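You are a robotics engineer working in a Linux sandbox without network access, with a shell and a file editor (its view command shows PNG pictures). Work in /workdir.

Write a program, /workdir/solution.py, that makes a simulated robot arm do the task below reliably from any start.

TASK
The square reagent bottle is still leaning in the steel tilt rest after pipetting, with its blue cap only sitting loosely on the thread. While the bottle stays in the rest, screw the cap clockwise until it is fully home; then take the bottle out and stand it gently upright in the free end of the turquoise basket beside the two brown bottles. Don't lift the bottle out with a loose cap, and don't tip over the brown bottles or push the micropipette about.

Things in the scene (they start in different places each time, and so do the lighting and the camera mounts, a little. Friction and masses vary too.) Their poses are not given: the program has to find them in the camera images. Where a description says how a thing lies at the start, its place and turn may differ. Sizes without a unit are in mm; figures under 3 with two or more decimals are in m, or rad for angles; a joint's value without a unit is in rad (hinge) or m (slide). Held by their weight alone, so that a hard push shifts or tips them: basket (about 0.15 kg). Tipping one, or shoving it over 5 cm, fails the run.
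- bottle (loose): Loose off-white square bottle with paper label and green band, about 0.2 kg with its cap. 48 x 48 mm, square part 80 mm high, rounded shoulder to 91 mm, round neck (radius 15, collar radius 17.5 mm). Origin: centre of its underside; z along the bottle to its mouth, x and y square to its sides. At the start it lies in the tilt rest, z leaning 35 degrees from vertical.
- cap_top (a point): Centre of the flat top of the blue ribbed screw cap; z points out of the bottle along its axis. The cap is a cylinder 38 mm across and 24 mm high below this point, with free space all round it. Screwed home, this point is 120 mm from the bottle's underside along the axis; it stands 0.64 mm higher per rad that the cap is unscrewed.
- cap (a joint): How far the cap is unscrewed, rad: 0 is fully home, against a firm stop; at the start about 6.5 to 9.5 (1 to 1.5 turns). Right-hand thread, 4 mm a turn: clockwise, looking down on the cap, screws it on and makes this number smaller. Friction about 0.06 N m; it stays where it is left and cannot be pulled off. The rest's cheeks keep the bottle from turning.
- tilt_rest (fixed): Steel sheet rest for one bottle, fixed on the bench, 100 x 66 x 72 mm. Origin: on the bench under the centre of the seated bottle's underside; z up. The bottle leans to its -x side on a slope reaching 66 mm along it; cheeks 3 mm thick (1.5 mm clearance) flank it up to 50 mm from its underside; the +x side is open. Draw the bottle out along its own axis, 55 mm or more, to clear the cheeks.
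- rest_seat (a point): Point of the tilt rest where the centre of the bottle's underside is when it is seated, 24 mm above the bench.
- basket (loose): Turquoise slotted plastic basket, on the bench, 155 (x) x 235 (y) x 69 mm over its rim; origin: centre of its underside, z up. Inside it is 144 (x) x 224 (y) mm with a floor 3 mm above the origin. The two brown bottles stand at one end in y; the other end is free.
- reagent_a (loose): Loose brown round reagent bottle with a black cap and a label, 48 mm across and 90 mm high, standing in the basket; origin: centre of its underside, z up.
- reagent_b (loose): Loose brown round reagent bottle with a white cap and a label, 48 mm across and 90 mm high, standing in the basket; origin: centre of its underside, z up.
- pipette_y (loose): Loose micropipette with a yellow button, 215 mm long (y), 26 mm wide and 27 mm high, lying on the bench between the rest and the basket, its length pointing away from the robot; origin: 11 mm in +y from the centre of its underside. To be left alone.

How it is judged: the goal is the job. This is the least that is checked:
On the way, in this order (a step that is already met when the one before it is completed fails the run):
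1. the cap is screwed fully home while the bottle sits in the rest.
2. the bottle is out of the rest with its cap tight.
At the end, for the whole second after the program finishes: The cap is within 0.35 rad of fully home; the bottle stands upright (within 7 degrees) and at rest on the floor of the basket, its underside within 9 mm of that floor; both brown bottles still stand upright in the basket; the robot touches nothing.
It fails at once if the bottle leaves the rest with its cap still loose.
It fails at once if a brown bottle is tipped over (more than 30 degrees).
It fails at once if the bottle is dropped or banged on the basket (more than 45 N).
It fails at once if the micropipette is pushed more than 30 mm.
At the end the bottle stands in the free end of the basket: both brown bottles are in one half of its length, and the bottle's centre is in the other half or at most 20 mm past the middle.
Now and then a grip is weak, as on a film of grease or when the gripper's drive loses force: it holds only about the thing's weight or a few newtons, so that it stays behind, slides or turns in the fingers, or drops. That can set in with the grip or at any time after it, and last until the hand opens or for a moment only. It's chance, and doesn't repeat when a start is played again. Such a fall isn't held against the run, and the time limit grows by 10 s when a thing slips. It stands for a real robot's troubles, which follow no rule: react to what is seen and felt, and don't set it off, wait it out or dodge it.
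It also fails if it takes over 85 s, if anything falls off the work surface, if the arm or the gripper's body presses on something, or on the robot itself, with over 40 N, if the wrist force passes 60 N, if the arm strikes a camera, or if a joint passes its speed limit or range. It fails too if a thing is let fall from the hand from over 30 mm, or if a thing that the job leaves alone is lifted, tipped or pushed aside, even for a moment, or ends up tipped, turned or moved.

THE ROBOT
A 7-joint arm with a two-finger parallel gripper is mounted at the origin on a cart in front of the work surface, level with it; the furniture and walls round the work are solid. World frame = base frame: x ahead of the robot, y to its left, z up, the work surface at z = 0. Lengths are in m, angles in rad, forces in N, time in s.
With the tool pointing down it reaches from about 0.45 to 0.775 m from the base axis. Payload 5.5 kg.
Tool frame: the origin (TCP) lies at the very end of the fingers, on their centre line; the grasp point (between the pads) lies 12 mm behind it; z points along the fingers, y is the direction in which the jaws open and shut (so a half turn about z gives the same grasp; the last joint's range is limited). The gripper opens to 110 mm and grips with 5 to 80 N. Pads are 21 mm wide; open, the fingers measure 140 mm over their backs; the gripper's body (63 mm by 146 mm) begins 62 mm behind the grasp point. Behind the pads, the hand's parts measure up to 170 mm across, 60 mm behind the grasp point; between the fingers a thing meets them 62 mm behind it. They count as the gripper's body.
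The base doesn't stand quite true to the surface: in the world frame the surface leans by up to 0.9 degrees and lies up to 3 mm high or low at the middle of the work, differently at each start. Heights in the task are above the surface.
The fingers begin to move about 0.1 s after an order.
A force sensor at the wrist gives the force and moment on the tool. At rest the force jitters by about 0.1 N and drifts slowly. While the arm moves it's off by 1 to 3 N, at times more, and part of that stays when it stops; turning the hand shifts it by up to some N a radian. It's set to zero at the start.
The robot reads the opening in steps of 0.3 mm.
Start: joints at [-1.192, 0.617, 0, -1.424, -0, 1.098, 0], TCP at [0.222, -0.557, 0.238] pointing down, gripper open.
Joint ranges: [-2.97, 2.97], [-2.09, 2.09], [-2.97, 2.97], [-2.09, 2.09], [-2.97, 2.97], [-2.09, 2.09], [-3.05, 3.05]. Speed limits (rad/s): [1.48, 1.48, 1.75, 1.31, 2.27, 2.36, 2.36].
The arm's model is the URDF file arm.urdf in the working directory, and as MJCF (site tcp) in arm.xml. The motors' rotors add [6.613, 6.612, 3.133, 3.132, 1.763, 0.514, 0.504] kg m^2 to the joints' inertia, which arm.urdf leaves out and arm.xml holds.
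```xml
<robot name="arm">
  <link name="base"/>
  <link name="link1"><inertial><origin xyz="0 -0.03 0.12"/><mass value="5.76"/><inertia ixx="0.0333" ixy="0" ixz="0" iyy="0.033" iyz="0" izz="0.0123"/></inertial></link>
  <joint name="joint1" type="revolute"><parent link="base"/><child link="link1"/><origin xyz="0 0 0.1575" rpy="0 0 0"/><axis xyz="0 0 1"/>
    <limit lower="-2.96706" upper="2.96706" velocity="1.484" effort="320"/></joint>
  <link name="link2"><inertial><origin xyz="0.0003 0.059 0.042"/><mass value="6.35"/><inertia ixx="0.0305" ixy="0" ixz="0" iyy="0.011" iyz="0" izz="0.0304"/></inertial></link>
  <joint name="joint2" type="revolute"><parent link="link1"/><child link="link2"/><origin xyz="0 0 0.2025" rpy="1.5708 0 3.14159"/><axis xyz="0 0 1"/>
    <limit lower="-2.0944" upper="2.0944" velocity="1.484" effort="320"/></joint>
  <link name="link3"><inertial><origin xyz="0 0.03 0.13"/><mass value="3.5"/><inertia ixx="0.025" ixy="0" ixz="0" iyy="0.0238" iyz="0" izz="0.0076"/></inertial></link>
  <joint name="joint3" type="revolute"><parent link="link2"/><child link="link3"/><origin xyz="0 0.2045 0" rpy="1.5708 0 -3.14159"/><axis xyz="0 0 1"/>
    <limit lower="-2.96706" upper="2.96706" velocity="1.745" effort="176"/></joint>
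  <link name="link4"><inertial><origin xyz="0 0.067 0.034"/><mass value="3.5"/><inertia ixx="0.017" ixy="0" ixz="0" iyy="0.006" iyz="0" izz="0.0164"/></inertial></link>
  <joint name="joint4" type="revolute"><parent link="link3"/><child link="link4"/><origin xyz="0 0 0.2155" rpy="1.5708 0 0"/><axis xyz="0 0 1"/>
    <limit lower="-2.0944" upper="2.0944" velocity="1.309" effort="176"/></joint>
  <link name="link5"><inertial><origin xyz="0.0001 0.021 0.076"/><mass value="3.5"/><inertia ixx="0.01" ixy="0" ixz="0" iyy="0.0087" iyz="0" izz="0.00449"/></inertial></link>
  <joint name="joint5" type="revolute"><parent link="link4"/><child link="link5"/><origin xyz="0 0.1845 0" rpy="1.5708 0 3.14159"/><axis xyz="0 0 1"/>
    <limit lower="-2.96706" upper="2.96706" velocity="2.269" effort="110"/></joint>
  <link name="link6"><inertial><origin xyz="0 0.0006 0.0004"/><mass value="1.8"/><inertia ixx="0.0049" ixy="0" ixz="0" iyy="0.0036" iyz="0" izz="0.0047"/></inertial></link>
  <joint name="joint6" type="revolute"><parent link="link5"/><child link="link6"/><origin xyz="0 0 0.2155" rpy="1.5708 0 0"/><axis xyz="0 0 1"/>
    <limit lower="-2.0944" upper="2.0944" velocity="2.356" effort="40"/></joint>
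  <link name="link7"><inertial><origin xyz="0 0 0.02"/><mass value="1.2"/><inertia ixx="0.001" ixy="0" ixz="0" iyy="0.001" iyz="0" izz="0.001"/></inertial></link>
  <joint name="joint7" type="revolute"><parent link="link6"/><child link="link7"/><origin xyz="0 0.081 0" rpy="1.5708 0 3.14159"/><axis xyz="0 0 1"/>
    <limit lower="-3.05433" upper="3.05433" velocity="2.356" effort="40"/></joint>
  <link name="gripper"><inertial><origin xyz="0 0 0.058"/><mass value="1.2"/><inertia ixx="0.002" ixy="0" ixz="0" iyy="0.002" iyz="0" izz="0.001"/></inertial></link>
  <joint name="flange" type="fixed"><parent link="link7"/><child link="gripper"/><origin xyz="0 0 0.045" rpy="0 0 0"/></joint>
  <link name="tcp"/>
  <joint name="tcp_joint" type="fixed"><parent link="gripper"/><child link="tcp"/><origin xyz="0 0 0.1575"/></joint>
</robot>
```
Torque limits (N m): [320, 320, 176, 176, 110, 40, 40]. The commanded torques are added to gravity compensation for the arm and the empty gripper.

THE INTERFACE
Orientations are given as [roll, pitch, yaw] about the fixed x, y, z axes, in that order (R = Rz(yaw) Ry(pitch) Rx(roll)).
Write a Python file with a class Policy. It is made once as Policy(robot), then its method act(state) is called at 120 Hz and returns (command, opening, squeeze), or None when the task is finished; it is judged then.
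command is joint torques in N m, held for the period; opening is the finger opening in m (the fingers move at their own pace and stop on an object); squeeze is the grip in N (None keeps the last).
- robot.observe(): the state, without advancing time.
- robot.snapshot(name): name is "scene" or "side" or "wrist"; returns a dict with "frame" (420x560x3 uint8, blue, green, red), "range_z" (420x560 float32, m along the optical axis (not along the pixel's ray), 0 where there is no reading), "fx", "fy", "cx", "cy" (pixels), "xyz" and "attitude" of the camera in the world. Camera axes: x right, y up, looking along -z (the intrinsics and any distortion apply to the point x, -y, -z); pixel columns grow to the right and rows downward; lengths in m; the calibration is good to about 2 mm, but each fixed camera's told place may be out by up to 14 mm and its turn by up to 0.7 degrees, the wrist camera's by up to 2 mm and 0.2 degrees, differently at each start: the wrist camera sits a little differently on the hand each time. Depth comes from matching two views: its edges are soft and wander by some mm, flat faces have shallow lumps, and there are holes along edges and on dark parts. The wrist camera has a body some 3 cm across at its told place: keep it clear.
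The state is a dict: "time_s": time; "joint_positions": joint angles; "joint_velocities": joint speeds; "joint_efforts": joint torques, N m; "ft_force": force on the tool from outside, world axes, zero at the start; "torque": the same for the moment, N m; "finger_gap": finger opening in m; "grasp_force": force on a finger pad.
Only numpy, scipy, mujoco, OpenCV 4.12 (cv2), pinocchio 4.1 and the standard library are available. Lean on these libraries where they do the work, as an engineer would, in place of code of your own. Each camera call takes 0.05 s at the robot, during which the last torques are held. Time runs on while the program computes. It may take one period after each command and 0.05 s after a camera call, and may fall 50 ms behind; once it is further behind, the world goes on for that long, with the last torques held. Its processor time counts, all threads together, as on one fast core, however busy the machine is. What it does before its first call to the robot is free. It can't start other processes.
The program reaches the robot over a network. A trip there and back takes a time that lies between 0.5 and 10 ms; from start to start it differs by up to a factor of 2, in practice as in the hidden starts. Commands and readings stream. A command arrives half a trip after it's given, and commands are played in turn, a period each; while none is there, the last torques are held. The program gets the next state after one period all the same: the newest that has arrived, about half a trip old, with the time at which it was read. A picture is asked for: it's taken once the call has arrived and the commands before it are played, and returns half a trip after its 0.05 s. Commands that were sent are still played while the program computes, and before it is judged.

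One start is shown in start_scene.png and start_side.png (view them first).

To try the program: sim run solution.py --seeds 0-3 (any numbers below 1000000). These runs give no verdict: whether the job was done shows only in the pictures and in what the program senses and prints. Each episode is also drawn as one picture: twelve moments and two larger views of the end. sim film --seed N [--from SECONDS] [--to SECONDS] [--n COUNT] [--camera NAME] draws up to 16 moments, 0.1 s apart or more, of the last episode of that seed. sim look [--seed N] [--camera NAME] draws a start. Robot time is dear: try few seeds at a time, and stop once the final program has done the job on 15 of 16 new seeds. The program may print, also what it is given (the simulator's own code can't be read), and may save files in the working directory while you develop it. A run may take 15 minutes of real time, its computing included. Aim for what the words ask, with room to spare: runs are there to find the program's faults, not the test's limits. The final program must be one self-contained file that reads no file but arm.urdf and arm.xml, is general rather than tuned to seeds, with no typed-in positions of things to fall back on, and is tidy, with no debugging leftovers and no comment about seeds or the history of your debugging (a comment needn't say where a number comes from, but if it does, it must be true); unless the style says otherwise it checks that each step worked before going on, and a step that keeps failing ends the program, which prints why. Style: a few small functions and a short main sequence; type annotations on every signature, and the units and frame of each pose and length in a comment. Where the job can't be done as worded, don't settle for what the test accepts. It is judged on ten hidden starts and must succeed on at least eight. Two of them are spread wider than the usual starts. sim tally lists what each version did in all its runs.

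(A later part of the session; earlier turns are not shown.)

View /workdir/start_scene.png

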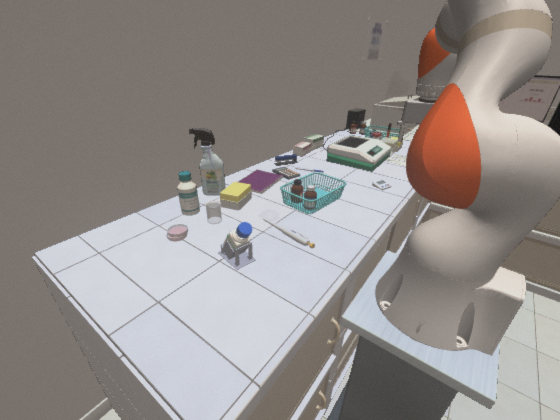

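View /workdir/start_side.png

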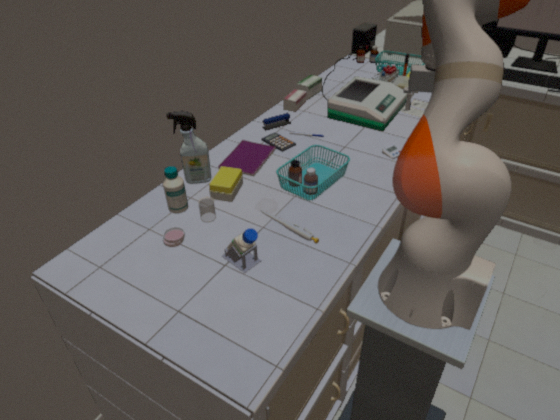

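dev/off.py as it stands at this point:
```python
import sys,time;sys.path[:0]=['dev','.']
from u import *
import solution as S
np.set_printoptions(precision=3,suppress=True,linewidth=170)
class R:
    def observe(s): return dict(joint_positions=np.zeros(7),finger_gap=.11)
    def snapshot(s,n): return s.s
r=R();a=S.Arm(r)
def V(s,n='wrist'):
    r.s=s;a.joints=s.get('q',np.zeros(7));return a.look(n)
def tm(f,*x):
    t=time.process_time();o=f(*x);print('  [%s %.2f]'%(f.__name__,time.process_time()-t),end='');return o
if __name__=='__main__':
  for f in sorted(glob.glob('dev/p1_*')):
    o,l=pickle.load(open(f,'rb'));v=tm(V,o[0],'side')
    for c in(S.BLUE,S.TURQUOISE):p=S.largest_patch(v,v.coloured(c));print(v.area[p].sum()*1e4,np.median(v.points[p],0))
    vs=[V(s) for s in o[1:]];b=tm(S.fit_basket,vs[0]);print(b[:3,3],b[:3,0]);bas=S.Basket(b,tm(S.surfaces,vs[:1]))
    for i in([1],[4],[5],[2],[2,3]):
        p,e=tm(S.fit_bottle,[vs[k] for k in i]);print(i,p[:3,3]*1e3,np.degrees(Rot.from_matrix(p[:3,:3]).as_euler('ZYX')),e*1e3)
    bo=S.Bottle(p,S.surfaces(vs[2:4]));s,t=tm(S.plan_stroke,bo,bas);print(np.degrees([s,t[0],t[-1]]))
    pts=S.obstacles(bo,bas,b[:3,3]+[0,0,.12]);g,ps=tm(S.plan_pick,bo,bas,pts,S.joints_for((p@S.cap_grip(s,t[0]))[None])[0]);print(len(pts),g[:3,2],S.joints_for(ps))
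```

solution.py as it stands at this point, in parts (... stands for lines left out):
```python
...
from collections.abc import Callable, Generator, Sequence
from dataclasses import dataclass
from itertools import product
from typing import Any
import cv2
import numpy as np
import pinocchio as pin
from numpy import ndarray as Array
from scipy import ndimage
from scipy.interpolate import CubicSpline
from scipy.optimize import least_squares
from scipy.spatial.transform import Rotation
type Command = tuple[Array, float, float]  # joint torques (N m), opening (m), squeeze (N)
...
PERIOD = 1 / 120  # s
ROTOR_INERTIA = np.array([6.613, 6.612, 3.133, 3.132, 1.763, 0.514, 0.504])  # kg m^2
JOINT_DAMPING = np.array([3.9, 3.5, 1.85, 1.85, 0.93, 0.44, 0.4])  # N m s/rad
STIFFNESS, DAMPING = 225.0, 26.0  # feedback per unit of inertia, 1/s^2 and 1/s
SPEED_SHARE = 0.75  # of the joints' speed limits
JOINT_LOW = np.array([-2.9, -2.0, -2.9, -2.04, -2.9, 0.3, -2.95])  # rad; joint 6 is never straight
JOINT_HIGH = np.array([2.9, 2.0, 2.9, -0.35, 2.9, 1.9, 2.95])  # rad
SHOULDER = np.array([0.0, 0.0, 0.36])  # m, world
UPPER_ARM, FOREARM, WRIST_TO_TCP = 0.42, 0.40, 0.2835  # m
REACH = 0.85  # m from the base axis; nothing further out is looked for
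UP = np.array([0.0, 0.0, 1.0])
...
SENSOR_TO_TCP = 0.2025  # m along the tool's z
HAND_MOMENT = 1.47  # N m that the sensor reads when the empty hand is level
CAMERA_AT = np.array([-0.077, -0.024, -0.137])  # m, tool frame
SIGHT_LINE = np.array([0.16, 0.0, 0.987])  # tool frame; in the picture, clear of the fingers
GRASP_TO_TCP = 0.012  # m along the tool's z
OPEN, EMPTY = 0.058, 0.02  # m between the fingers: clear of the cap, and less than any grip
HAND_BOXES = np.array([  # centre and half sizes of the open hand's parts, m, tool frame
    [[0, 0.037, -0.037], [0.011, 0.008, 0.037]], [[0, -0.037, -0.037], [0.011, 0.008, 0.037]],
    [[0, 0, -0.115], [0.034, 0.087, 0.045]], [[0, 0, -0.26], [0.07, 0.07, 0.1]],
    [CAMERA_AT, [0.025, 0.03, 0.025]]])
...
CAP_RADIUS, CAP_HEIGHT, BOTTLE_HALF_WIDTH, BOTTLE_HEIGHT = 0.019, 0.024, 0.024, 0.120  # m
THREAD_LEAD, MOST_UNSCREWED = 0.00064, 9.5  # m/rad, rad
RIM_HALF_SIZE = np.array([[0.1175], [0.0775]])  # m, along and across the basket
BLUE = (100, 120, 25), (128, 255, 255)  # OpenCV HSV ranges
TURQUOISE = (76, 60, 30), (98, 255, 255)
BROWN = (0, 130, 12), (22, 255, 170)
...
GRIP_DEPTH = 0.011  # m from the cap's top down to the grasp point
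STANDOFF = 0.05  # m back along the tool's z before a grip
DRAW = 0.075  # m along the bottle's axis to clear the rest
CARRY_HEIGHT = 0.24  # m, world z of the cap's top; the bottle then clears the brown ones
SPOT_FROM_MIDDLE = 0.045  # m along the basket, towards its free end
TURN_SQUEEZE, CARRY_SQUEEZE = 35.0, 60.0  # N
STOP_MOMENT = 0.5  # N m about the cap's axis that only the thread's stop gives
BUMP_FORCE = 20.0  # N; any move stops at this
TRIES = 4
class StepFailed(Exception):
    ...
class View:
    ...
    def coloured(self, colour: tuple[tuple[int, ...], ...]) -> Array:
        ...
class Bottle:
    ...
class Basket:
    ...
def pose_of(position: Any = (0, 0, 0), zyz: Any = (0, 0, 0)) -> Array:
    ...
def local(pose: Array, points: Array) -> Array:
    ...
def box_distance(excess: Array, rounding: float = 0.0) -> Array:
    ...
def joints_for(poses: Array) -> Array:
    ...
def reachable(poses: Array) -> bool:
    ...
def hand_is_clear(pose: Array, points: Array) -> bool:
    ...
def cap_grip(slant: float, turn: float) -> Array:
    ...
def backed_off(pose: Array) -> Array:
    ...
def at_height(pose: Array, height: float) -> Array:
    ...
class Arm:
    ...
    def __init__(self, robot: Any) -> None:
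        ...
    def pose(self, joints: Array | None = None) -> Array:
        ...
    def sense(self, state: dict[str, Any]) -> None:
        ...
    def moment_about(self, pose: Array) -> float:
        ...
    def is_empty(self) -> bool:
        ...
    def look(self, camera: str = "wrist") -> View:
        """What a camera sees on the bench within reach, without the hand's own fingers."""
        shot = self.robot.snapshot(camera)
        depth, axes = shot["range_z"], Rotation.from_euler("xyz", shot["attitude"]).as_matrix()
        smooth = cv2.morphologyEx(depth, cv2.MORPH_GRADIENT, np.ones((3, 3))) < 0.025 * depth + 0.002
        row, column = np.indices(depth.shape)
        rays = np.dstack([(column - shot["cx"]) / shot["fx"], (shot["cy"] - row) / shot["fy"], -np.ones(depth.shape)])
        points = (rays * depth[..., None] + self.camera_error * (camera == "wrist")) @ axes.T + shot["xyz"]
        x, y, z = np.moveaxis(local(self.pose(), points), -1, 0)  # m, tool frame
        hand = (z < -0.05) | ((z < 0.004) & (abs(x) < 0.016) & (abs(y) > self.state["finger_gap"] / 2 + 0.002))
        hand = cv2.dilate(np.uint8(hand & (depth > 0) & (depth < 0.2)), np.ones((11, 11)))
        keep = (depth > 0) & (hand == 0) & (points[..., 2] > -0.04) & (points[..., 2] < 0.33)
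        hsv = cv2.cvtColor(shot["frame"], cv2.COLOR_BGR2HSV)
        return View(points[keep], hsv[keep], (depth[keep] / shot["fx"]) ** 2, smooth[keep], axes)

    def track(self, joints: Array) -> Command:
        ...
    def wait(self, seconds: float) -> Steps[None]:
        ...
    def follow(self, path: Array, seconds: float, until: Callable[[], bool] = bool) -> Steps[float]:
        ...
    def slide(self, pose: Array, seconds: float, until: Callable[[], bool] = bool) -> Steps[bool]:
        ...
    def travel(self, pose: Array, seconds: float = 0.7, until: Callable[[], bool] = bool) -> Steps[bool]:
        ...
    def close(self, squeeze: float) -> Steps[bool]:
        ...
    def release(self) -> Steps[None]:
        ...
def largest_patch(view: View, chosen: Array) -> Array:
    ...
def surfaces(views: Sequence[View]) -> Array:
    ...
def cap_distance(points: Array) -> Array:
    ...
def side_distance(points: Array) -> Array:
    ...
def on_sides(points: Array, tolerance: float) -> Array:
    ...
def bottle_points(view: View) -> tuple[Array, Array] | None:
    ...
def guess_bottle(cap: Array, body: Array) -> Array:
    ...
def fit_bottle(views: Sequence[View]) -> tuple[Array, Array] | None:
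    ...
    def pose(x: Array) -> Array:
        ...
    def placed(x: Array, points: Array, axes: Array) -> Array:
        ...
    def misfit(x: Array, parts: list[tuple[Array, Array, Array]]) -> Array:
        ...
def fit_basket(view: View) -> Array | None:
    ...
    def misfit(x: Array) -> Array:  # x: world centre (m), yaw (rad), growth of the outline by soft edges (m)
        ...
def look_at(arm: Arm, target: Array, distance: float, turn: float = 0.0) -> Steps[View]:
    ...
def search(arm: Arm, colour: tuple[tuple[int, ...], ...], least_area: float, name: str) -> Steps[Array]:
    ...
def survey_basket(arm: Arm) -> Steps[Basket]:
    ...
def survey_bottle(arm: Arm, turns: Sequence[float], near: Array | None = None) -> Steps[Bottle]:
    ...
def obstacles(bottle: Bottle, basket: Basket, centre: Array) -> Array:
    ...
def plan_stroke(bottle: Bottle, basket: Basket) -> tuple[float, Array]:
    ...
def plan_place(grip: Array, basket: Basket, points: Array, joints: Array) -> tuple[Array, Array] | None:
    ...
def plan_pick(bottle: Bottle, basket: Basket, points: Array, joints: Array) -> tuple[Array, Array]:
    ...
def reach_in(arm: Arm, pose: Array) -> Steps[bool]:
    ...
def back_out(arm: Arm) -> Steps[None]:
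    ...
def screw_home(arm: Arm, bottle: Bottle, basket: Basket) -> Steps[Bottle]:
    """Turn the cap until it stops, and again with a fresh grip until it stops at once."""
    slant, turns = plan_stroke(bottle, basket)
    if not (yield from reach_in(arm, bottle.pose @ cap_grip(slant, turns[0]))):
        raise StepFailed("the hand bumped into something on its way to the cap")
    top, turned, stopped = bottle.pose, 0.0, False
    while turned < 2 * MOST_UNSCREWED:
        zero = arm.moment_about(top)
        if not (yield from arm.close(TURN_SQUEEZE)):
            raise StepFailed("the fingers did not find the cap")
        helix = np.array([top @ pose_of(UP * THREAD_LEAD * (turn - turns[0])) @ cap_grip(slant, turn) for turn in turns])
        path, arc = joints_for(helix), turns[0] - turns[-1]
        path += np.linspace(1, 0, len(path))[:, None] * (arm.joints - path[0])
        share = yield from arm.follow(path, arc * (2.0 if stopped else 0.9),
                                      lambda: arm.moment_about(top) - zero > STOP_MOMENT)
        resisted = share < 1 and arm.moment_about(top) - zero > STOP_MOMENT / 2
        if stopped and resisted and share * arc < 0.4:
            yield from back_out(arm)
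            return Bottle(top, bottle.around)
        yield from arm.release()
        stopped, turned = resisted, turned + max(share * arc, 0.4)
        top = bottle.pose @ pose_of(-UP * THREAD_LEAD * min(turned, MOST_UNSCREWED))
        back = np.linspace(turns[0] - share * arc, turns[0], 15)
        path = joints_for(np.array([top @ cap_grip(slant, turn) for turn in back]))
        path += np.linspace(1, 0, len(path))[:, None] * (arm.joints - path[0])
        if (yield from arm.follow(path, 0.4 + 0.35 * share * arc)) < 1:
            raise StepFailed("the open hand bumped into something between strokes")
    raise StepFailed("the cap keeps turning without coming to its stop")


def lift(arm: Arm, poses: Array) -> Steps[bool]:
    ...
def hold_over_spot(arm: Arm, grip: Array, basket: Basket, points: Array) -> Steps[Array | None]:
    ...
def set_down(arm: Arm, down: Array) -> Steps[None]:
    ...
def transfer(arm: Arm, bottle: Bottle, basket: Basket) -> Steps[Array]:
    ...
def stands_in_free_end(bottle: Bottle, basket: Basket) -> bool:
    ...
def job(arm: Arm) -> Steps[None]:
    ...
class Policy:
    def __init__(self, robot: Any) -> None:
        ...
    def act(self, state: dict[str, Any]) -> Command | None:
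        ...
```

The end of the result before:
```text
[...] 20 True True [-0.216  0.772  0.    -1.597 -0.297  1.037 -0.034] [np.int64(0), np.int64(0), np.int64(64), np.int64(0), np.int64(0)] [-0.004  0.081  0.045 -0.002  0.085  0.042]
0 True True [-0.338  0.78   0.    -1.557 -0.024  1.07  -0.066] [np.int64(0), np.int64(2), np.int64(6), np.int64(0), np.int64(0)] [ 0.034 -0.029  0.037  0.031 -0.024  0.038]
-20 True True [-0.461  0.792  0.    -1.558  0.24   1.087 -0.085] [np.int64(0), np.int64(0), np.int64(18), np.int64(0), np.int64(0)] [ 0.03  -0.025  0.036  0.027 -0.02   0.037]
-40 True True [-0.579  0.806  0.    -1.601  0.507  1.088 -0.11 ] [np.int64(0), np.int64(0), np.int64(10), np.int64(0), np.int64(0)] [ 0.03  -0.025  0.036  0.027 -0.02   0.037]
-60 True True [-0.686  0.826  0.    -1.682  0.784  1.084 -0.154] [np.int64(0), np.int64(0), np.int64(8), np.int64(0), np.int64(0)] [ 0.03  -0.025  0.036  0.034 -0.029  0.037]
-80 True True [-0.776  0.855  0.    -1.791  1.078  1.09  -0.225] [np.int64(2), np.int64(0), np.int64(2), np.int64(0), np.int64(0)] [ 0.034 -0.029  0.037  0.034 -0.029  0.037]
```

```bash
cd /workdir; sed -i 's|/ 2 + 0.002))|/ 2 - 0.004))|' solution.py; OMP_NUM_THREADS=1 python dev/off.py
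```

```text
  [V 0.07]10.600197 [0.348 0.296 0.118]
129.77252 [ 0.516 -0.092  0.006]
  [fit_basket 0.05][ 0.527 -0.082  0.002] [-0.035 -0.999  0.   ]
  [surfaces 0.02]  [fit_bottle 0.12][1] [344.37  291.682 129.11 ] [ 34.338 -34.102  -0.   ] [-0. -0.  0.]
  [fit_bottle 0.12][4] [344.869 291.627 129.57 ] [ 35.461 -34.14    0.   ] [-0. -0.  0.]
  [fit_bottle 0.12][5] [344.313 291.746 128.746] [ 32.729 -34.287  -0.   ] [-0.  0.  0.]
  [fit_bottle 0.12][2] [346.502 289.933 129.653] [ 35.026 -34.275   0.   ] [ 0. -0. -0.]
  [fit_bottle 0.16][2, 3] [346.973 292.503 128.97 ] [ 34.811 -34.227  -0.   ] [0.769 2.34  0.841]
  [plan_stroke 0.07][ 60.  80. -80.]
  [plan_pick 0.03]6254 [-0.354 -0.612 -0.707] [[ 1.121  0.644  0.    -1.871 -0.75   1.033  0.202]
 [ 1.059  0.713  0.    -1.898 -0.831  0.942  0.256]
 [ 1.101  0.527  0.    -2.007 -0.769  1.012  0.208]
 [ 1.101  0.426  0.    -1.988 -0.723  1.1    0.115]]
  [V 0.04]8.485607 [ 0.353 -0.283  0.109]
174.78192 [0.546 0.21  0.01 ]
  [fit_basket 0.04][0.538 0.213 0.004] [-0.179 -0.984  0.   ]
  [surfaces 0.01]  [fit_bottle 0.10][1] [ 327.367 -297.323  122.589] [-33.988 -34.731   0.   ] [ 0. -0.  0.]
  [fit_bottle 0.13][4] [ 327.669 -297.495  123.382] [-35.399 -34.55    0.   ] [ 0. -0. -0.]
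  [fit_bottle 0.14][5] [ 327.551 -297.407  122.257] [-35.992 -34.596   0.   ] [ 0. -0.  0.]
  [fit_bottle 0.11][2] [ 327.671 -301.337  123.537] [-33.113 -34.425  -0.   ] [-0. -0. -0.]
  [fit_bottle 0.15][2, 3] [ 330.543 -298.441  122.463] [-35.786 -34.571  -0.   ] [-1.095  3.067  0.893]
  [plan_stroke 0.05][ 60.  80. -80.]
  [plan_pick 0.02]5933 [-0.612 -0.354 -0.707] [[-0.491  0.564  0.    -1.864 -0.437  0.92   0.029]
 [-0.526  0.645  0.    -1.894 -0.491  0.811  0.069]
 [-0.516  0.454  0.    -2.004 -0.454  0.887  0.026]
 [-0.516  0.348  0.    -1.969 -0.412  1.015 -0.046]]
  [V 0.03]10.207844 [ 0.479 -0.164  0.102]
201.1369 [ 0.425  0.291 -0.003]
  [fit_basket 0.03][0.429 0.303 0.007] [ 0.092 -0.996  0.   ]
  [surfaces 0.01]  [fit_bottle 0.08][1] [ 472.649 -173.982  128.246] [-12.617 -34.564   0.   ] [ 0. -0.  0.]
  [fit_bottle 0.08][4] [ 472.79  -174.146  128.77 ] [-13.412 -34.631  -0.   ] [ 0. -0. -0.]
  [fit_bottle 0.08][5] [ 472.687 -174.019  128.002] [-12.703 -34.712   0.   ] [ 0. -0.  0.]
  [fit_bottle 0.11][2] [ 474.118 -177.429  129.362] [-12.279 -34.443  -0.   ] [ 0.  0. -0.]
  [fit_bottle 0.14][2, 3] [ 475.742 -173.788  128.276] [-14.825 -34.648  -0.   ] [-1.012  2.927  0.885]
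  [plan_stroke 0.07][ 40.  80. -80.]
  [plan_pick 0.03]5644 [-0.433 -0.25  -0.866] [[-0.186  0.506  0.    -1.913 -0.443  0.649 -0.027]
 [-0.213  0.61   0.    -1.908 -0.509  0.553  0.027]
 [-0.209  0.417  0.    -2.012 -0.449  0.633 -0.042]
 [-0.209  0.324  0.    -1.978 -0.386  0.75  -0.123]]
```

```bash
cd /workdir; cat > dev/tail.py <<'E'

# ---- development logging
import pickle, time as _t, functools, inspect, os
_L=[];_S=[];_A=[None]
np.set_printoptions(precision=3,suppress=True,linewidth=200)
def _desc(r):
    if isinstance(r,(Bottle,Basket)): r=r.pose
    if isinstance(r,tuple) and len(r)==2 and np.shape(r[0])==(4,4) and np.shape(r[1])==(3,): return _desc(r[0])+' err %s'%(r[1]*1e3).round(1)
    if isinstance(r,np.ndarray) and r.shape==(4,4): return '%s tilt %.1f yaw %.1f'%((r[:3,3]*1e3).round(1),np.degrees(np.arccos(r[2,2])),np.degrees(np.arctan2(r[1,0],r[0,0])))
    if isinstance(r,tuple) and np.ndim(r[0])==0: return str(np.degrees([r[0],r[1][0],r[1][-1]]))
    if isinstance(r,tuple): return 'slant %.0f'%np.degrees(np.arccos(-r[0][2,2]))
    return str(r)
def _wrap(n):
    f=globals()[n]
    def say(r): a=_A[0];print('%.1f %s -> %s | F %s gap %.1f'%(a.state['time_s'],n,_desc(r),a.force.round(1),a.state['finger_gap']*1e3))
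    if inspect.isgeneratorfunction(f):
        def g(*a,**k):
            r=yield from f(*a,**k);say(r);return r
    else:
        def g(*a,**k):
            r=f(*a,**k);say(r);return r
    globals()[n]=g
for _n in 'survey_basket fit_bottle plan_stroke screw_home plan_pick lift hold_over_spot set_down stands_in_free_end'.split(): _wrap(_n)
_P=Policy
class _R:
    def __init__(s,r): s.r=r
    def observe(s): return s.r.observe()
    def snapshot(s,n):
        x=s.r.snapshot(n);_S.append(dict(x,name=n,q=_A[0].joints,gap=_A[0].state['finger_gap'],t=_A[0].state['time_s'],err=_A[0].camera_error));return x
class Policy(_P):
    def __init__(s,r): super().__init__(_R(r));_A[0]=s.arm;s.id='%d'%(_t.time()*1000%1e8)
    def act(s,st):
        c=None
        try: c=super().act(st)
        finally:
            _L.append((dict(st),s.arm.joints,s.arm.force,s.arm.moment,s.arm.opening))
            if c is None: pickle.dump((_L,_S),open('dev/log_%s.pkl'%s.id,'wb'));print('log',s.id)
        return c
E
cat > dev/go.sh <<'E'
cd /workdir; cat solution.py $2 dev/tail.py > dev/logged.py; sim run dev/logged.py --seeds $1
E
sh dev/go.sh 0
```

```text
seed 0: ran (40.45 s, 0.38 s of it while the program computed)
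  peaks (forces smoothed over 0.04 s; joint_speed as a share of its limit): {'wrist_N': 8.68, 'joint_speed': 0.75}
  printed:
    2.8 survey_basket -> [429.3 302.6   7.8] tilt 0.0 yaw -84.6 | F [-1.4 -1.1  0.1] gap 57.9
    5.9 fit_bottle -> [ 475.6 -173.8  128.2] tilt 34.7 yaw -14.8 err [-0.8  2.8  0.9] | F [-1.3 -1.2  0.3] gap 57.9
    5.9 plan_stroke -> [ 40.  80. -80.] | F [-1.3 -1.2  0.3] gap 57.9
    28.1 screw_home -> [ 478.7 -174.6  123.6] tilt 34.7 yaw -14.8 | F [-1.4 -1.3  0.1] gap 57.9
    28.1 plan_pick -> slant 30 | F [-1.4 -1.3  0.1] gap 57.9
    32.4 lift -> True | F [-1.4 -0.6 -2. ] gap 37.1
    34.0 fit_bottle -> [434.  258.4 239.9] tilt 0.2 yaw 39.0 err [ 0. -0. -0.] | F [-0.8 -2.1 -1.1] gap 37.1
    34.0 hold_over_spot -> [434.1 251.8 106.5] tilt 150.0 yaw -84.6 | F [-0.8 -2.1 -1.1] gap 37.1
    36.4 set_down -> None | F [-0.9 -2.1  3.8] gap 37.1
    38.9 fit_bottle -> [433.  258.1 127.7] tilt 0.6 yaw 88.5 err [-0.  0.  0.] | F [-1.4 -1.1  0.3] gap 57.9
    38.9 stands_in_free_end -> True | F [-1.4 -1.1  0.3] gap 57.9
    log 17059437
seed 0 drawn, picture: /workdir/pics/film_7_0.png
1 run
```

View /workdir/pics/film_7_0.png

```bash
cd /workdir; cat > dev/plot.py <<'E'
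from off import *
def plot(i,out='pics/m.png'):
    L,Sn=pickle.load(open(f'dev/log_{i}.pkl','rb'))
    t=np.array([l[0]['time_s'] for l in L]);F=np.array([l[2] for l in L]);Mo=np.array([l[3] for l in L]);T=np.array([a.pose(l[1]) for l in L]);Tm=np.array([a.pose(l[0]['joint_positions']) for l in L])
    vs=[]
    for s in [s for s in Sn if s['name']=='wrist'][1:3]: a.state['finger_gap']=s['gap'];vs.append(V(s))
    B=S.fit_bottle(vs)[0];Mc=(Mo+np.cross(T[:,:3,3]-B[:3,3],F))@B[:3,:3]
    rows=[('F bottle frame N',F@B[:3,:3],10),('moment about cap Nm',Mc,1.5),('err mm',(Tm-T)[:,:3,3]*1e3,3),('gap,grasp',np.c_[[l[0]['finger_gap']*1e3 for l in L],[l[0]['grasp_force'] for l in L]],70),('q5 q6 q7',np.array([l[1][4:] for l in L]),2)]
    W=1900;im=np.full((220*len(rows),W,3),255,np.uint8)
    for k,(n,Y,s) in enumerate(rows):
        for x in range(0,int(t[-1]),2): cv2.line(im,(int(x/t[-1]*W),220*k),(int(x/t[-1]*W),220*k+220),(230,230,230));cv2.putText(im,str(x),(int(x/t[-1]*W),220*k+215),0,.4,(0,0,0))
        cv2.line(im,(0,220*k+110),(W,220*k+110),(180,180,180));cv2.line(im,(0,220*k),(W,220*k),(0,0,0));cv2.putText(im,f'{n} +-{s}',(5,220*k+15),0,.5,(0,0,0))
        for j in range(Y.shape[1]): cv2.polylines(im,[np.c_[t/t[-1]*W,220*k+110-np.clip(Y[:,j]/s,-1,1)*110].astype(np.int32)],False,[(0,0,255),(0,160,0),(255,0,0)][j])
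    cv2.imwrite(out,im)
if __name__=='__main__': plot(sys.argv[1])
E
python dev/plot.py 17059437
```

View /workdir/pics/m.png

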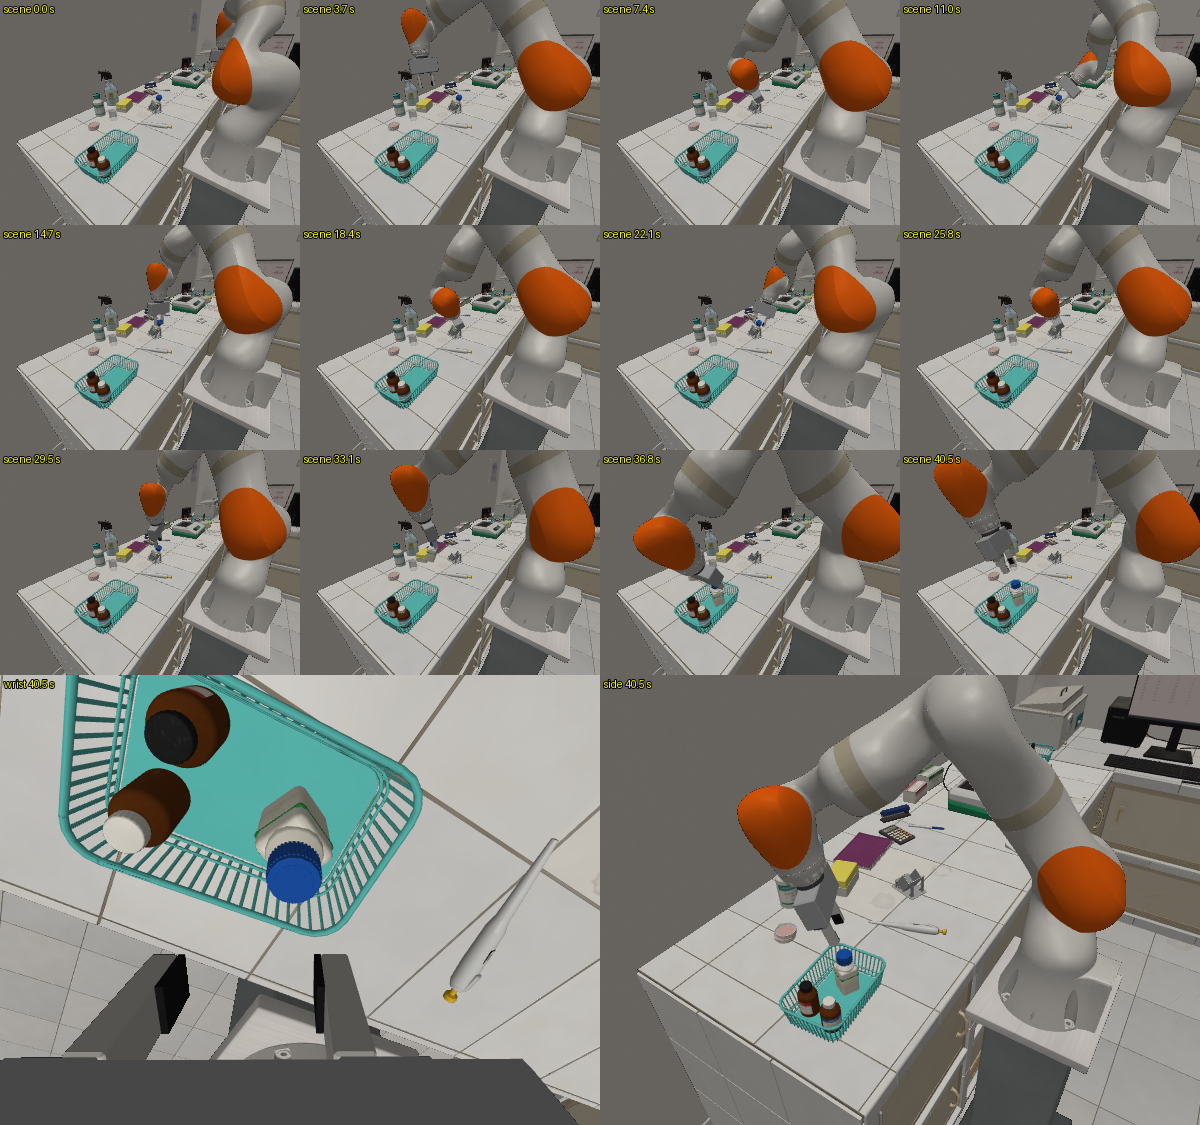

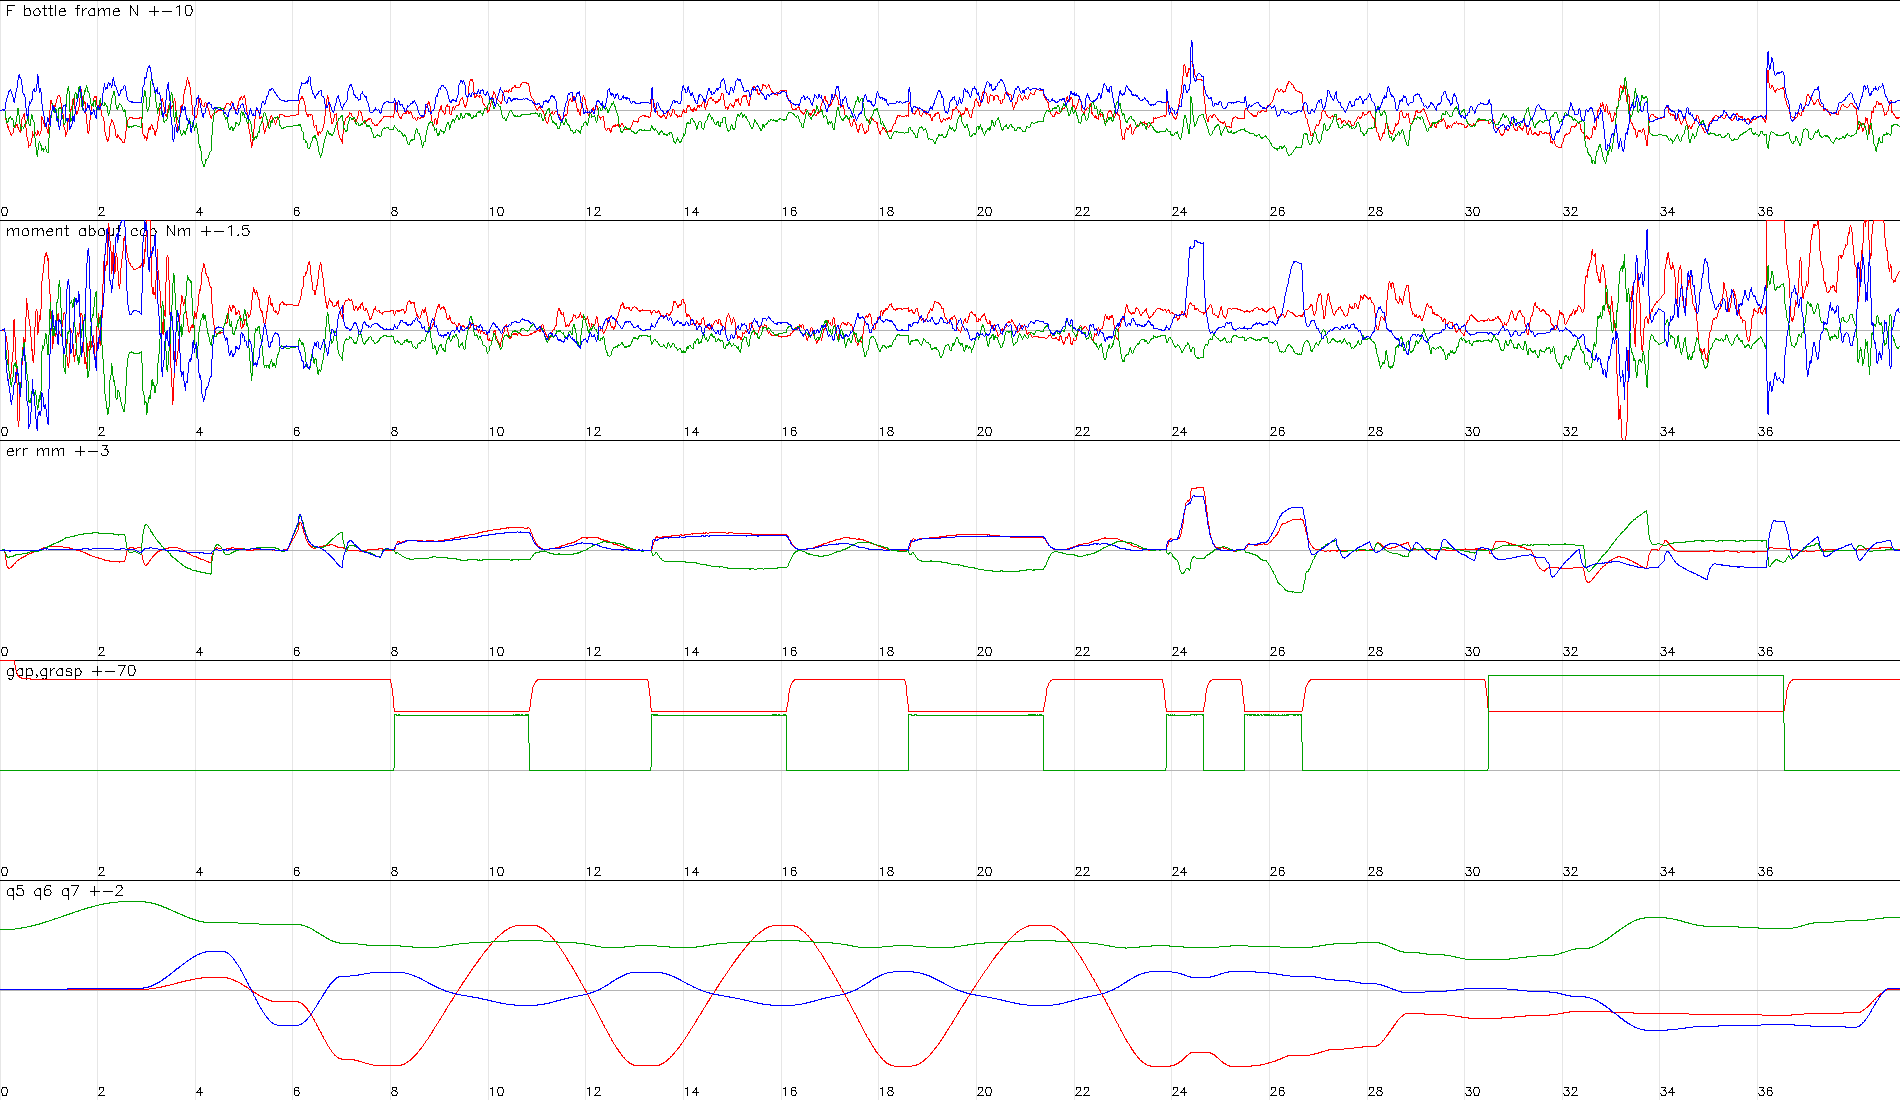

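```bash
cd /workdir; sed -i 's/share \* arc < 0.4:/share * arc < 0.6:/' solution.py; cat >> dev/tail.py <<'E'
_follow=Arm.follow
def _f(s,path,sec,until=bool):
    r=yield from _follow(s,path,sec,until)
    if r<1 or s.opening==0 and s.squeeze==TURN_SQUEEZE: print('   %.1f share %.3f F %s gap %.1f grip %.0f'%(s.state['time_s'],r,s.force.round(1),s.state['finger_gap']*1e3,s.state['grasp_force']))
    return r
Arm.follow=_f
E
sh dev/go.sh 1-6
```

```text
seed 1: ran (39.83 s, 0.38 s of it while the program computed)
  peaks (forces smoothed over 0.04 s; joint_speed as a share of its limit): {'wrist_N': 7.39, 'joint_speed': 0.75}
  printed:
    1.7 survey_basket -> [526.6 -82.    2.7] tilt 0.0 yaw -92.1 | F [ 0.6  0.9 -0.3] gap 57.9
    4.4 fit_bottle -> [346.8 292.7 128.8] tilt 34.2 yaw 34.6 err [0.8 2.3 0.8] | F [-0.6  1.7 -0.2] gap 57.9
    4.4 plan_stroke -> [ 60.  80. -80.] | F [-0.6  1.7 -0.2] gap 57.9
       9.6 share 1.000 F [1.4 0.2 0.2] gap 37.4 grip 35
       14.6 share 1.000 F [ 1.2  1.  -0.1] gap 37.4 grip 35
       19.5 share 1.000 F [1.6 1.  0.1] gap 37.4 grip 35
       23.3 share 0.499 F [1.3 0.9 1.1] gap 37.4 grip 35
       25.7 share 0.056 F [ 2.5  1.2 -0.9] gap 37.4 grip 35
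    27.3 screw_home -> [349.6 294.7 123.8] tilt 34.2 yaw 34.6 | F [-0.7  1.5 -1. ] gap 57.9
    27.3 plan_pick -> slant 45 | F [-0.7  1.5 -1. ] gap 57.9
    31.6 lift -> True | F [-0.7  1.7 -2.8] gap 37.1
    33.1 fit_bottle -> [ 525.  -126.6  239.1] tilt 0.4 yaw 80.9 err [-0. -0. -0.] | F [-0.8  1.7 -2.8] gap 37.1
    33.1 hold_over_spot -> [ 524.7 -135.4  104.2] tilt 135.0 yaw -92.1 | F [-0.8  1.7 -2.8] gap 37.1
       35.7 share 0.995 F [-0.4  3.1  2.8] gap 37.1 grip 60
    35.7 set_down -> None | F [-0.4  3.1  2.8] gap 37.1
    38.3 fit_bottle -> [ 526.5 -126.   122.5] tilt 0.6 yaw 167.6 err [-0. -0.  0.] | F [ 0.6  0.7 -0.1] gap 57.9
    38.3 stands_in_free_end -> True | F [ 0.6  0.7 -0.1] gap 57.9
    log 17156588
seed 2: ran (37.98 s, 0.37 s of it while the program computed)
  peaks (forces smoothed over 0.04 s; joint_speed as a share of its limit): {'wrist_N': 10.75, 'joint_speed': 0.75}
  printed:
    2.4 survey_basket -> [538.3 212.2   5.4] tilt 0.0 yaw -100.3 | F [-0.2  0.4  0. ] gap 57.9
    5.7 fit_bottle -> [ 330.6 -298.4  122.5] tilt 34.6 yaw -35.7 err [-1.3  3.2  0.9] | F [-0.   0.2 -0. ] gap 57.9
    5.7 plan_stroke -> [ 60.  80. -80.] | F [-0.   0.2 -0. ] gap 57.9
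       11.0 share 1.000 F [ 0.3 -1.   0.7] gap 37.4 grip 35
       16.0 share 1.000 F [ 0.1 -0.6  0.8] gap 37.4 grip 35
       20.3 share 0.777 F [1.5 0.3 2.8] gap 37.4 grip 35
       23.2 share 0.053 F [ 0.9 -3.   0.2] gap 37.4 grip 35
    24.8 screw_home -> [ 332.8 -300.   118.4] tilt 34.6 yaw -35.7 | F [-0.2  0.2 -0.5] gap 57.9
    24.8 plan_pick -> slant 45 | F [-0.2  0.2 -0.5] gap 57.9
    29.1 lift -> True | F [ 0.1  0.  -2.7] gap 37.1
    30.9 fit_bottle -> [529.7 167.9 238.4] tilt 0.7 yaw 60.6 err [ 0. -0. -0.] | F [-0.5  0.1 -2.7] gap 37.1
    30.9 hold_over_spot -> [533.1 159.9 107.5] tilt 135.0 yaw -70.3 | F [-0.5  0.1 -2.7] gap 37.1
       33.9 share 0.826 F [-1.8  0.7  3.3] gap 37.1 grip 60
    33.9 set_down -> None | F [-1.8  0.7  3.3] gap 37.1
    36.4 fit_bottle -> [529.5 167.9 123.9] tilt 0.6 yaw -5.4 err [ 0. -0.  0.] | F [-0.2  0.4 -0.2] gap 57.9
    36.4 stands_in_free_end -> True | F [-0.2  0.4 -0.2] gap 57.9
    log 17156531
seed 3: ran (39.74 s, 0.33 s of it while the program computed)
  peaks (forces smoothed over 0.04 s; joint_speed as a share of its limit): {'wrist_N': 6.99, 'joint_speed': 0.76}
  printed:
    1.5 survey_basket -> [ 511.3 -137.1    1. ] tilt 0.0 yaw -97.7 | F [-0.2 -0.2 -0.2] gap 57.9
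    4.1 fit_bottle -> [452.4 188.4 126.6] tilt 35.4 yaw -7.2 err [-0.2  1.6  0.7] | F [-0.3 -0.2 -0.1] gap 57.9
    4.1 plan_stroke -> [ 60.  80. -65.] | F [-0.3 -0.2 -0.1] gap 57.9
       9.1 share 1.000 F [-0.2 -0.8  1.8] gap 37.4 grip 35
       14.0 share 1.000 F [-0.3 -0.3  1.4] gap 37.4 grip 35
       18.8 share 1.000 F [-0.4  0.1  1.1] gap 37.4 grip 35
       23.1 share 0.794 F [1.4 0.6 2.2] gap 37.4 grip 35
       25.8 share 0.069 F [ 1.3 -0.9  0.5] gap 37.4 grip 35
    27.4 screw_home -> [455.9 187.9 121.6] tilt 35.4 yaw -7.2 | F [-0.5 -0.1 -0.4] gap 57.9
    27.4 plan_pick -> slant 30 | F [-0.5 -0.1 -0.4] gap 57.9
    31.8 lift -> True | F [-0.3 -0.3 -2.4] gap 37.1
    33.3 fit_bottle -> [ 506.1 -181.   240.2] tilt 0.5 yaw -152.3 err [-0.  0.  0.] | F [-0.3 -0.  -2.1] gap 37.1
    33.3 hold_over_spot -> [ 501.2 -186.1   99.4] tilt 150.0 yaw -132.7 | F [-0.3 -0.  -2.1] gap 37.1
       35.7 share 0.947 F [-0.7  0.1  3.4] gap 37.1 grip 60
    35.7 set_down -> None | F [-0.7  0.1  3.4] gap 37.1
    38.2 fit_bottle -> [ 503.2 -182.6  121.2] tilt 0.9 yaw -28.1 err [-0. -0.  0.] | F [-0.2  0.  -0.1] gap 57.9
    38.2 stands_in_free_end -> True | F [-0.2  0.  -0.1] gap 57.9
    log 17156536
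seed 4: ran (39.08 s, 0.41 s of it while the program computed)
  peaks (forces smoothed over 0.04 s; joint_speed as a share of its limit): {'wrist_N': 8.53, 'joint_speed': 0.75}
  printed:
    2.6 survey_basket -> [539.7 313.8   4.2] tilt 0.0 yaw -97.6 | F [ 1.1  0.  -0.1] gap 57.9
    6.1 fit_bottle -> [ 425.8 -258.8  130.2] tilt 34.3 yaw -24.7 err [-0.5  1.4  0.7] | F [ 1.1 -0.2 -0.1] gap 57.9
    6.1 plan_stroke -> [ 50.  80. -80.] | F [ 1.1 -0.2 -0.1] gap 57.9
       11.4 share 1.000 F [ 0.4 -0.3  0.6] gap 37.4 grip 35
       16.5 share 1.000 F [ 0.2 -1.   1.1] gap 37.4 grip 35
       21.2 share 0.945 F [ 1.4 -2.   4.7] gap 37.4 grip 35
       24.6 share 0.056 F [ 2.8 -2.2  1.1] gap 37.4 grip 35
    26.2 screw_home -> [ 428.5 -260.   125.9] tilt 34.3 yaw -24.7 | F [1.1 0.4 0.2] gap 57.9
    26.2 plan_pick -> slant 30 | F [1.1 0.4 0.2] gap 57.9
    30.4 lift -> True | F [ 0.7  0.  -2.3] gap 37.1
    32.2 fit_bottle -> [533.8 269.6 238.9] tilt 0.4 yaw 44.0 err [ 0. -0. -0.] | F [ 0.7  0.9 -2.2] gap 37.1
    32.2 hold_over_spot -> [536.9 264.1 103.9] tilt 150.0 yaw -57.6 | F [ 0.7  0.9 -2.2] gap 37.1
       34.8 share 0.999 F [0.6 1.7 3.4] gap 37.1 grip 60
    34.8 set_down -> None | F [0.6 1.7 3.4] gap 37.1
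    37.5 fit_bottle -> [533.9 270.2 123.9] tilt 0.7 yaw -87.9 err [-0.  0.  0.] | F [ 1.   0.1 -0.3] gap 57.9
    37.5 stands_in_free_end -> True | F [ 1.   0.1 -0.3] gap 57.9
    log 17156530
seed 5: ran (39.12 s, 0.36 s of it while the program computed)
  peaks (forces smoothed over 0.04 s; joint_speed as a share of its limit): {'wrist_N': 9.99, 'joint_speed': 0.75}
  printed:
    1.3 survey_basket -> [ 446.6 -238.6   -2.3] tilt 0.0 yaw -100.7 | F [-0.1 -0.5  0.2] gap 57.9
    3.8 fit_bottle -> [494.2 112.6 126.8] tilt 34.6 yaw -18.3 err [-1.   0.6  0.4] | F [ 0.3 -0.8  0. ] gap 57.9
    3.8 plan_stroke -> [ 60.  80. -70.] | F [ 0.3 -0.8  0. ] gap 57.9
       8.9 share 1.000 F [-0.2 -1.9  2.1] gap 37.4 grip 35
       14.0 share 1.000 F [-0.5 -2.6  2.6] gap 37.4 grip 35
       19.1 share 1.000 F [-0.8 -2.8  2.8] gap 37.4 grip 35
       22.9 share 0.380 F [ 2.1 -1.8  3.2] gap 37.4 grip 35
       25.1 share 0.064 F [ 2.5 -1.9  1.5] gap 37.4 grip 35
    26.7 screw_home -> [497.3 111.6 122.1] tilt 34.6 yaw -18.3 | F [ 0.2  0.2 -0.2] gap 57.9
    26.7 plan_pick -> slant 30 | F [ 0.2  0.2 -0.2] gap 57.9
    31.1 lift -> True | F [-0.4 -0.2 -2.4] gap 37.1
    32.7 fit_bottle -> [ 438.6 -282.6  239.4] tilt 0.5 yaw 154.4 err [-0. -0. -0.] | F [ 0.2 -0.5 -2.2] gap 37.1
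    32.7 hold_over_spot -> [ 433.3 -286.2   96.9] tilt 150.0 yaw -145.7 | F [ 0.2 -0.5 -2.2] gap 37.1
       35.1 share 0.963 F [ 0.5 -0.8  3.1] gap 37.1 grip 60
    35.1 set_down -> None | F [ 0.5 -0.8  3.1] gap 37.1
    37.6 fit_bottle -> [ 438.4 -284.6  117.5] tilt 0.9 yaw -161.9 err [0. 0. 0.] | F [ 0.1 -0.6  0. ] gap 57.9
    37.6 stands_in_free_end -> True | F [ 0.1 -0.6  0. ] gap 57.9
    log 17211786
seed 6: ran (41.33 s, 0.37 s of it while the program computed)
  peaks (forces smoothed over 0.04 s; joint_speed as a share of its limit): {'wrist_N': 6.15, 'joint_speed': 0.75}
  printed:
    2.5 survey_basket -> [518.4 237.8   7.7] tilt 0.0 yaw -93.9 | F [-1.1 -0.5  0.2] gap 57.9
    5.7 fit_bottle -> [ 388.7 -247.9  132.1] tilt 34.2 yaw -2.7 err [-1.1  0.8  0.5] | F [-1.  -0.6  0.4] gap 57.9
    5.7 plan_stroke -> [ 60.  60. -80.] | F [-1.  -0.6  0.4] gap 57.9
       10.6 share 1.000 F [-0.3 -1.1  1.4] gap 37.4 grip 35
       15.2 share 1.000 F [-0.  -1.   1.5] gap 37.4 grip 35
       19.8 share 1.000 F [-0.1 -1.1  1.7] gap 37.4 grip 35
       23.8 share 0.792 F [-0.5  1.2  0.9] gap 37.4 grip 35
       26.7 share 0.063 F [ 0.2 -1.8  0.3] gap 37.4 grip 35
    28.3 screw_home -> [ 392.  -248.1  127.1] tilt 34.2 yaw -2.7 | F [-1.  -0.5  0.2] gap 57.9
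    28.3 plan_pick -> slant 30 | F [-1.  -0.5  0.2] gap 57.9
    32.9 lift -> True | F [-0.6  0.5 -2.1] gap 37.1
    34.8 fit_bottle -> [515.3 192.3 239.6] tilt 0.5 yaw 143.7 err [-0. -0. -0.] | F [-1.  -1.  -1.8] gap 37.1
    34.8 hold_over_spot -> [514.4 186.9 106.7] tilt 150.0 yaw -98.9 | F [-1.  -1.  -1.8] gap 37.1
       37.2 share 0.982 F [-0.5 -0.5  2.8] gap 37.1 grip 60
    37.2 set_down -> None | F [-0.5 -0.5  2.8] gap 37.1
    39.7 fit_bottle -> [516.6 191.5 127.5] tilt 0.8 yaw -149.8 err [0. 0. 0.] | F [-1.3 -0.4 -0. ] gap 57.9
    39.7 stands_in_free_end -> True | F [-1.3 -0.4 -0. ] gap 57.9
    log 17217134
seed 1 drawn, picture: /workdir/pics/film_13_1.png
seed 2 drawn, picture: /workdir/pics/film_13_2.png
seed 3 drawn, picture: /workdir/pics/film_13_3.png
seed 4 drawn, picture: /workdir/pics/film_13_4.png
seed 5 drawn, picture: /workdir/pics/film_13_5.png
seed 6 drawn, picture: /workdir/pics/film_13_6.png
6 run
```

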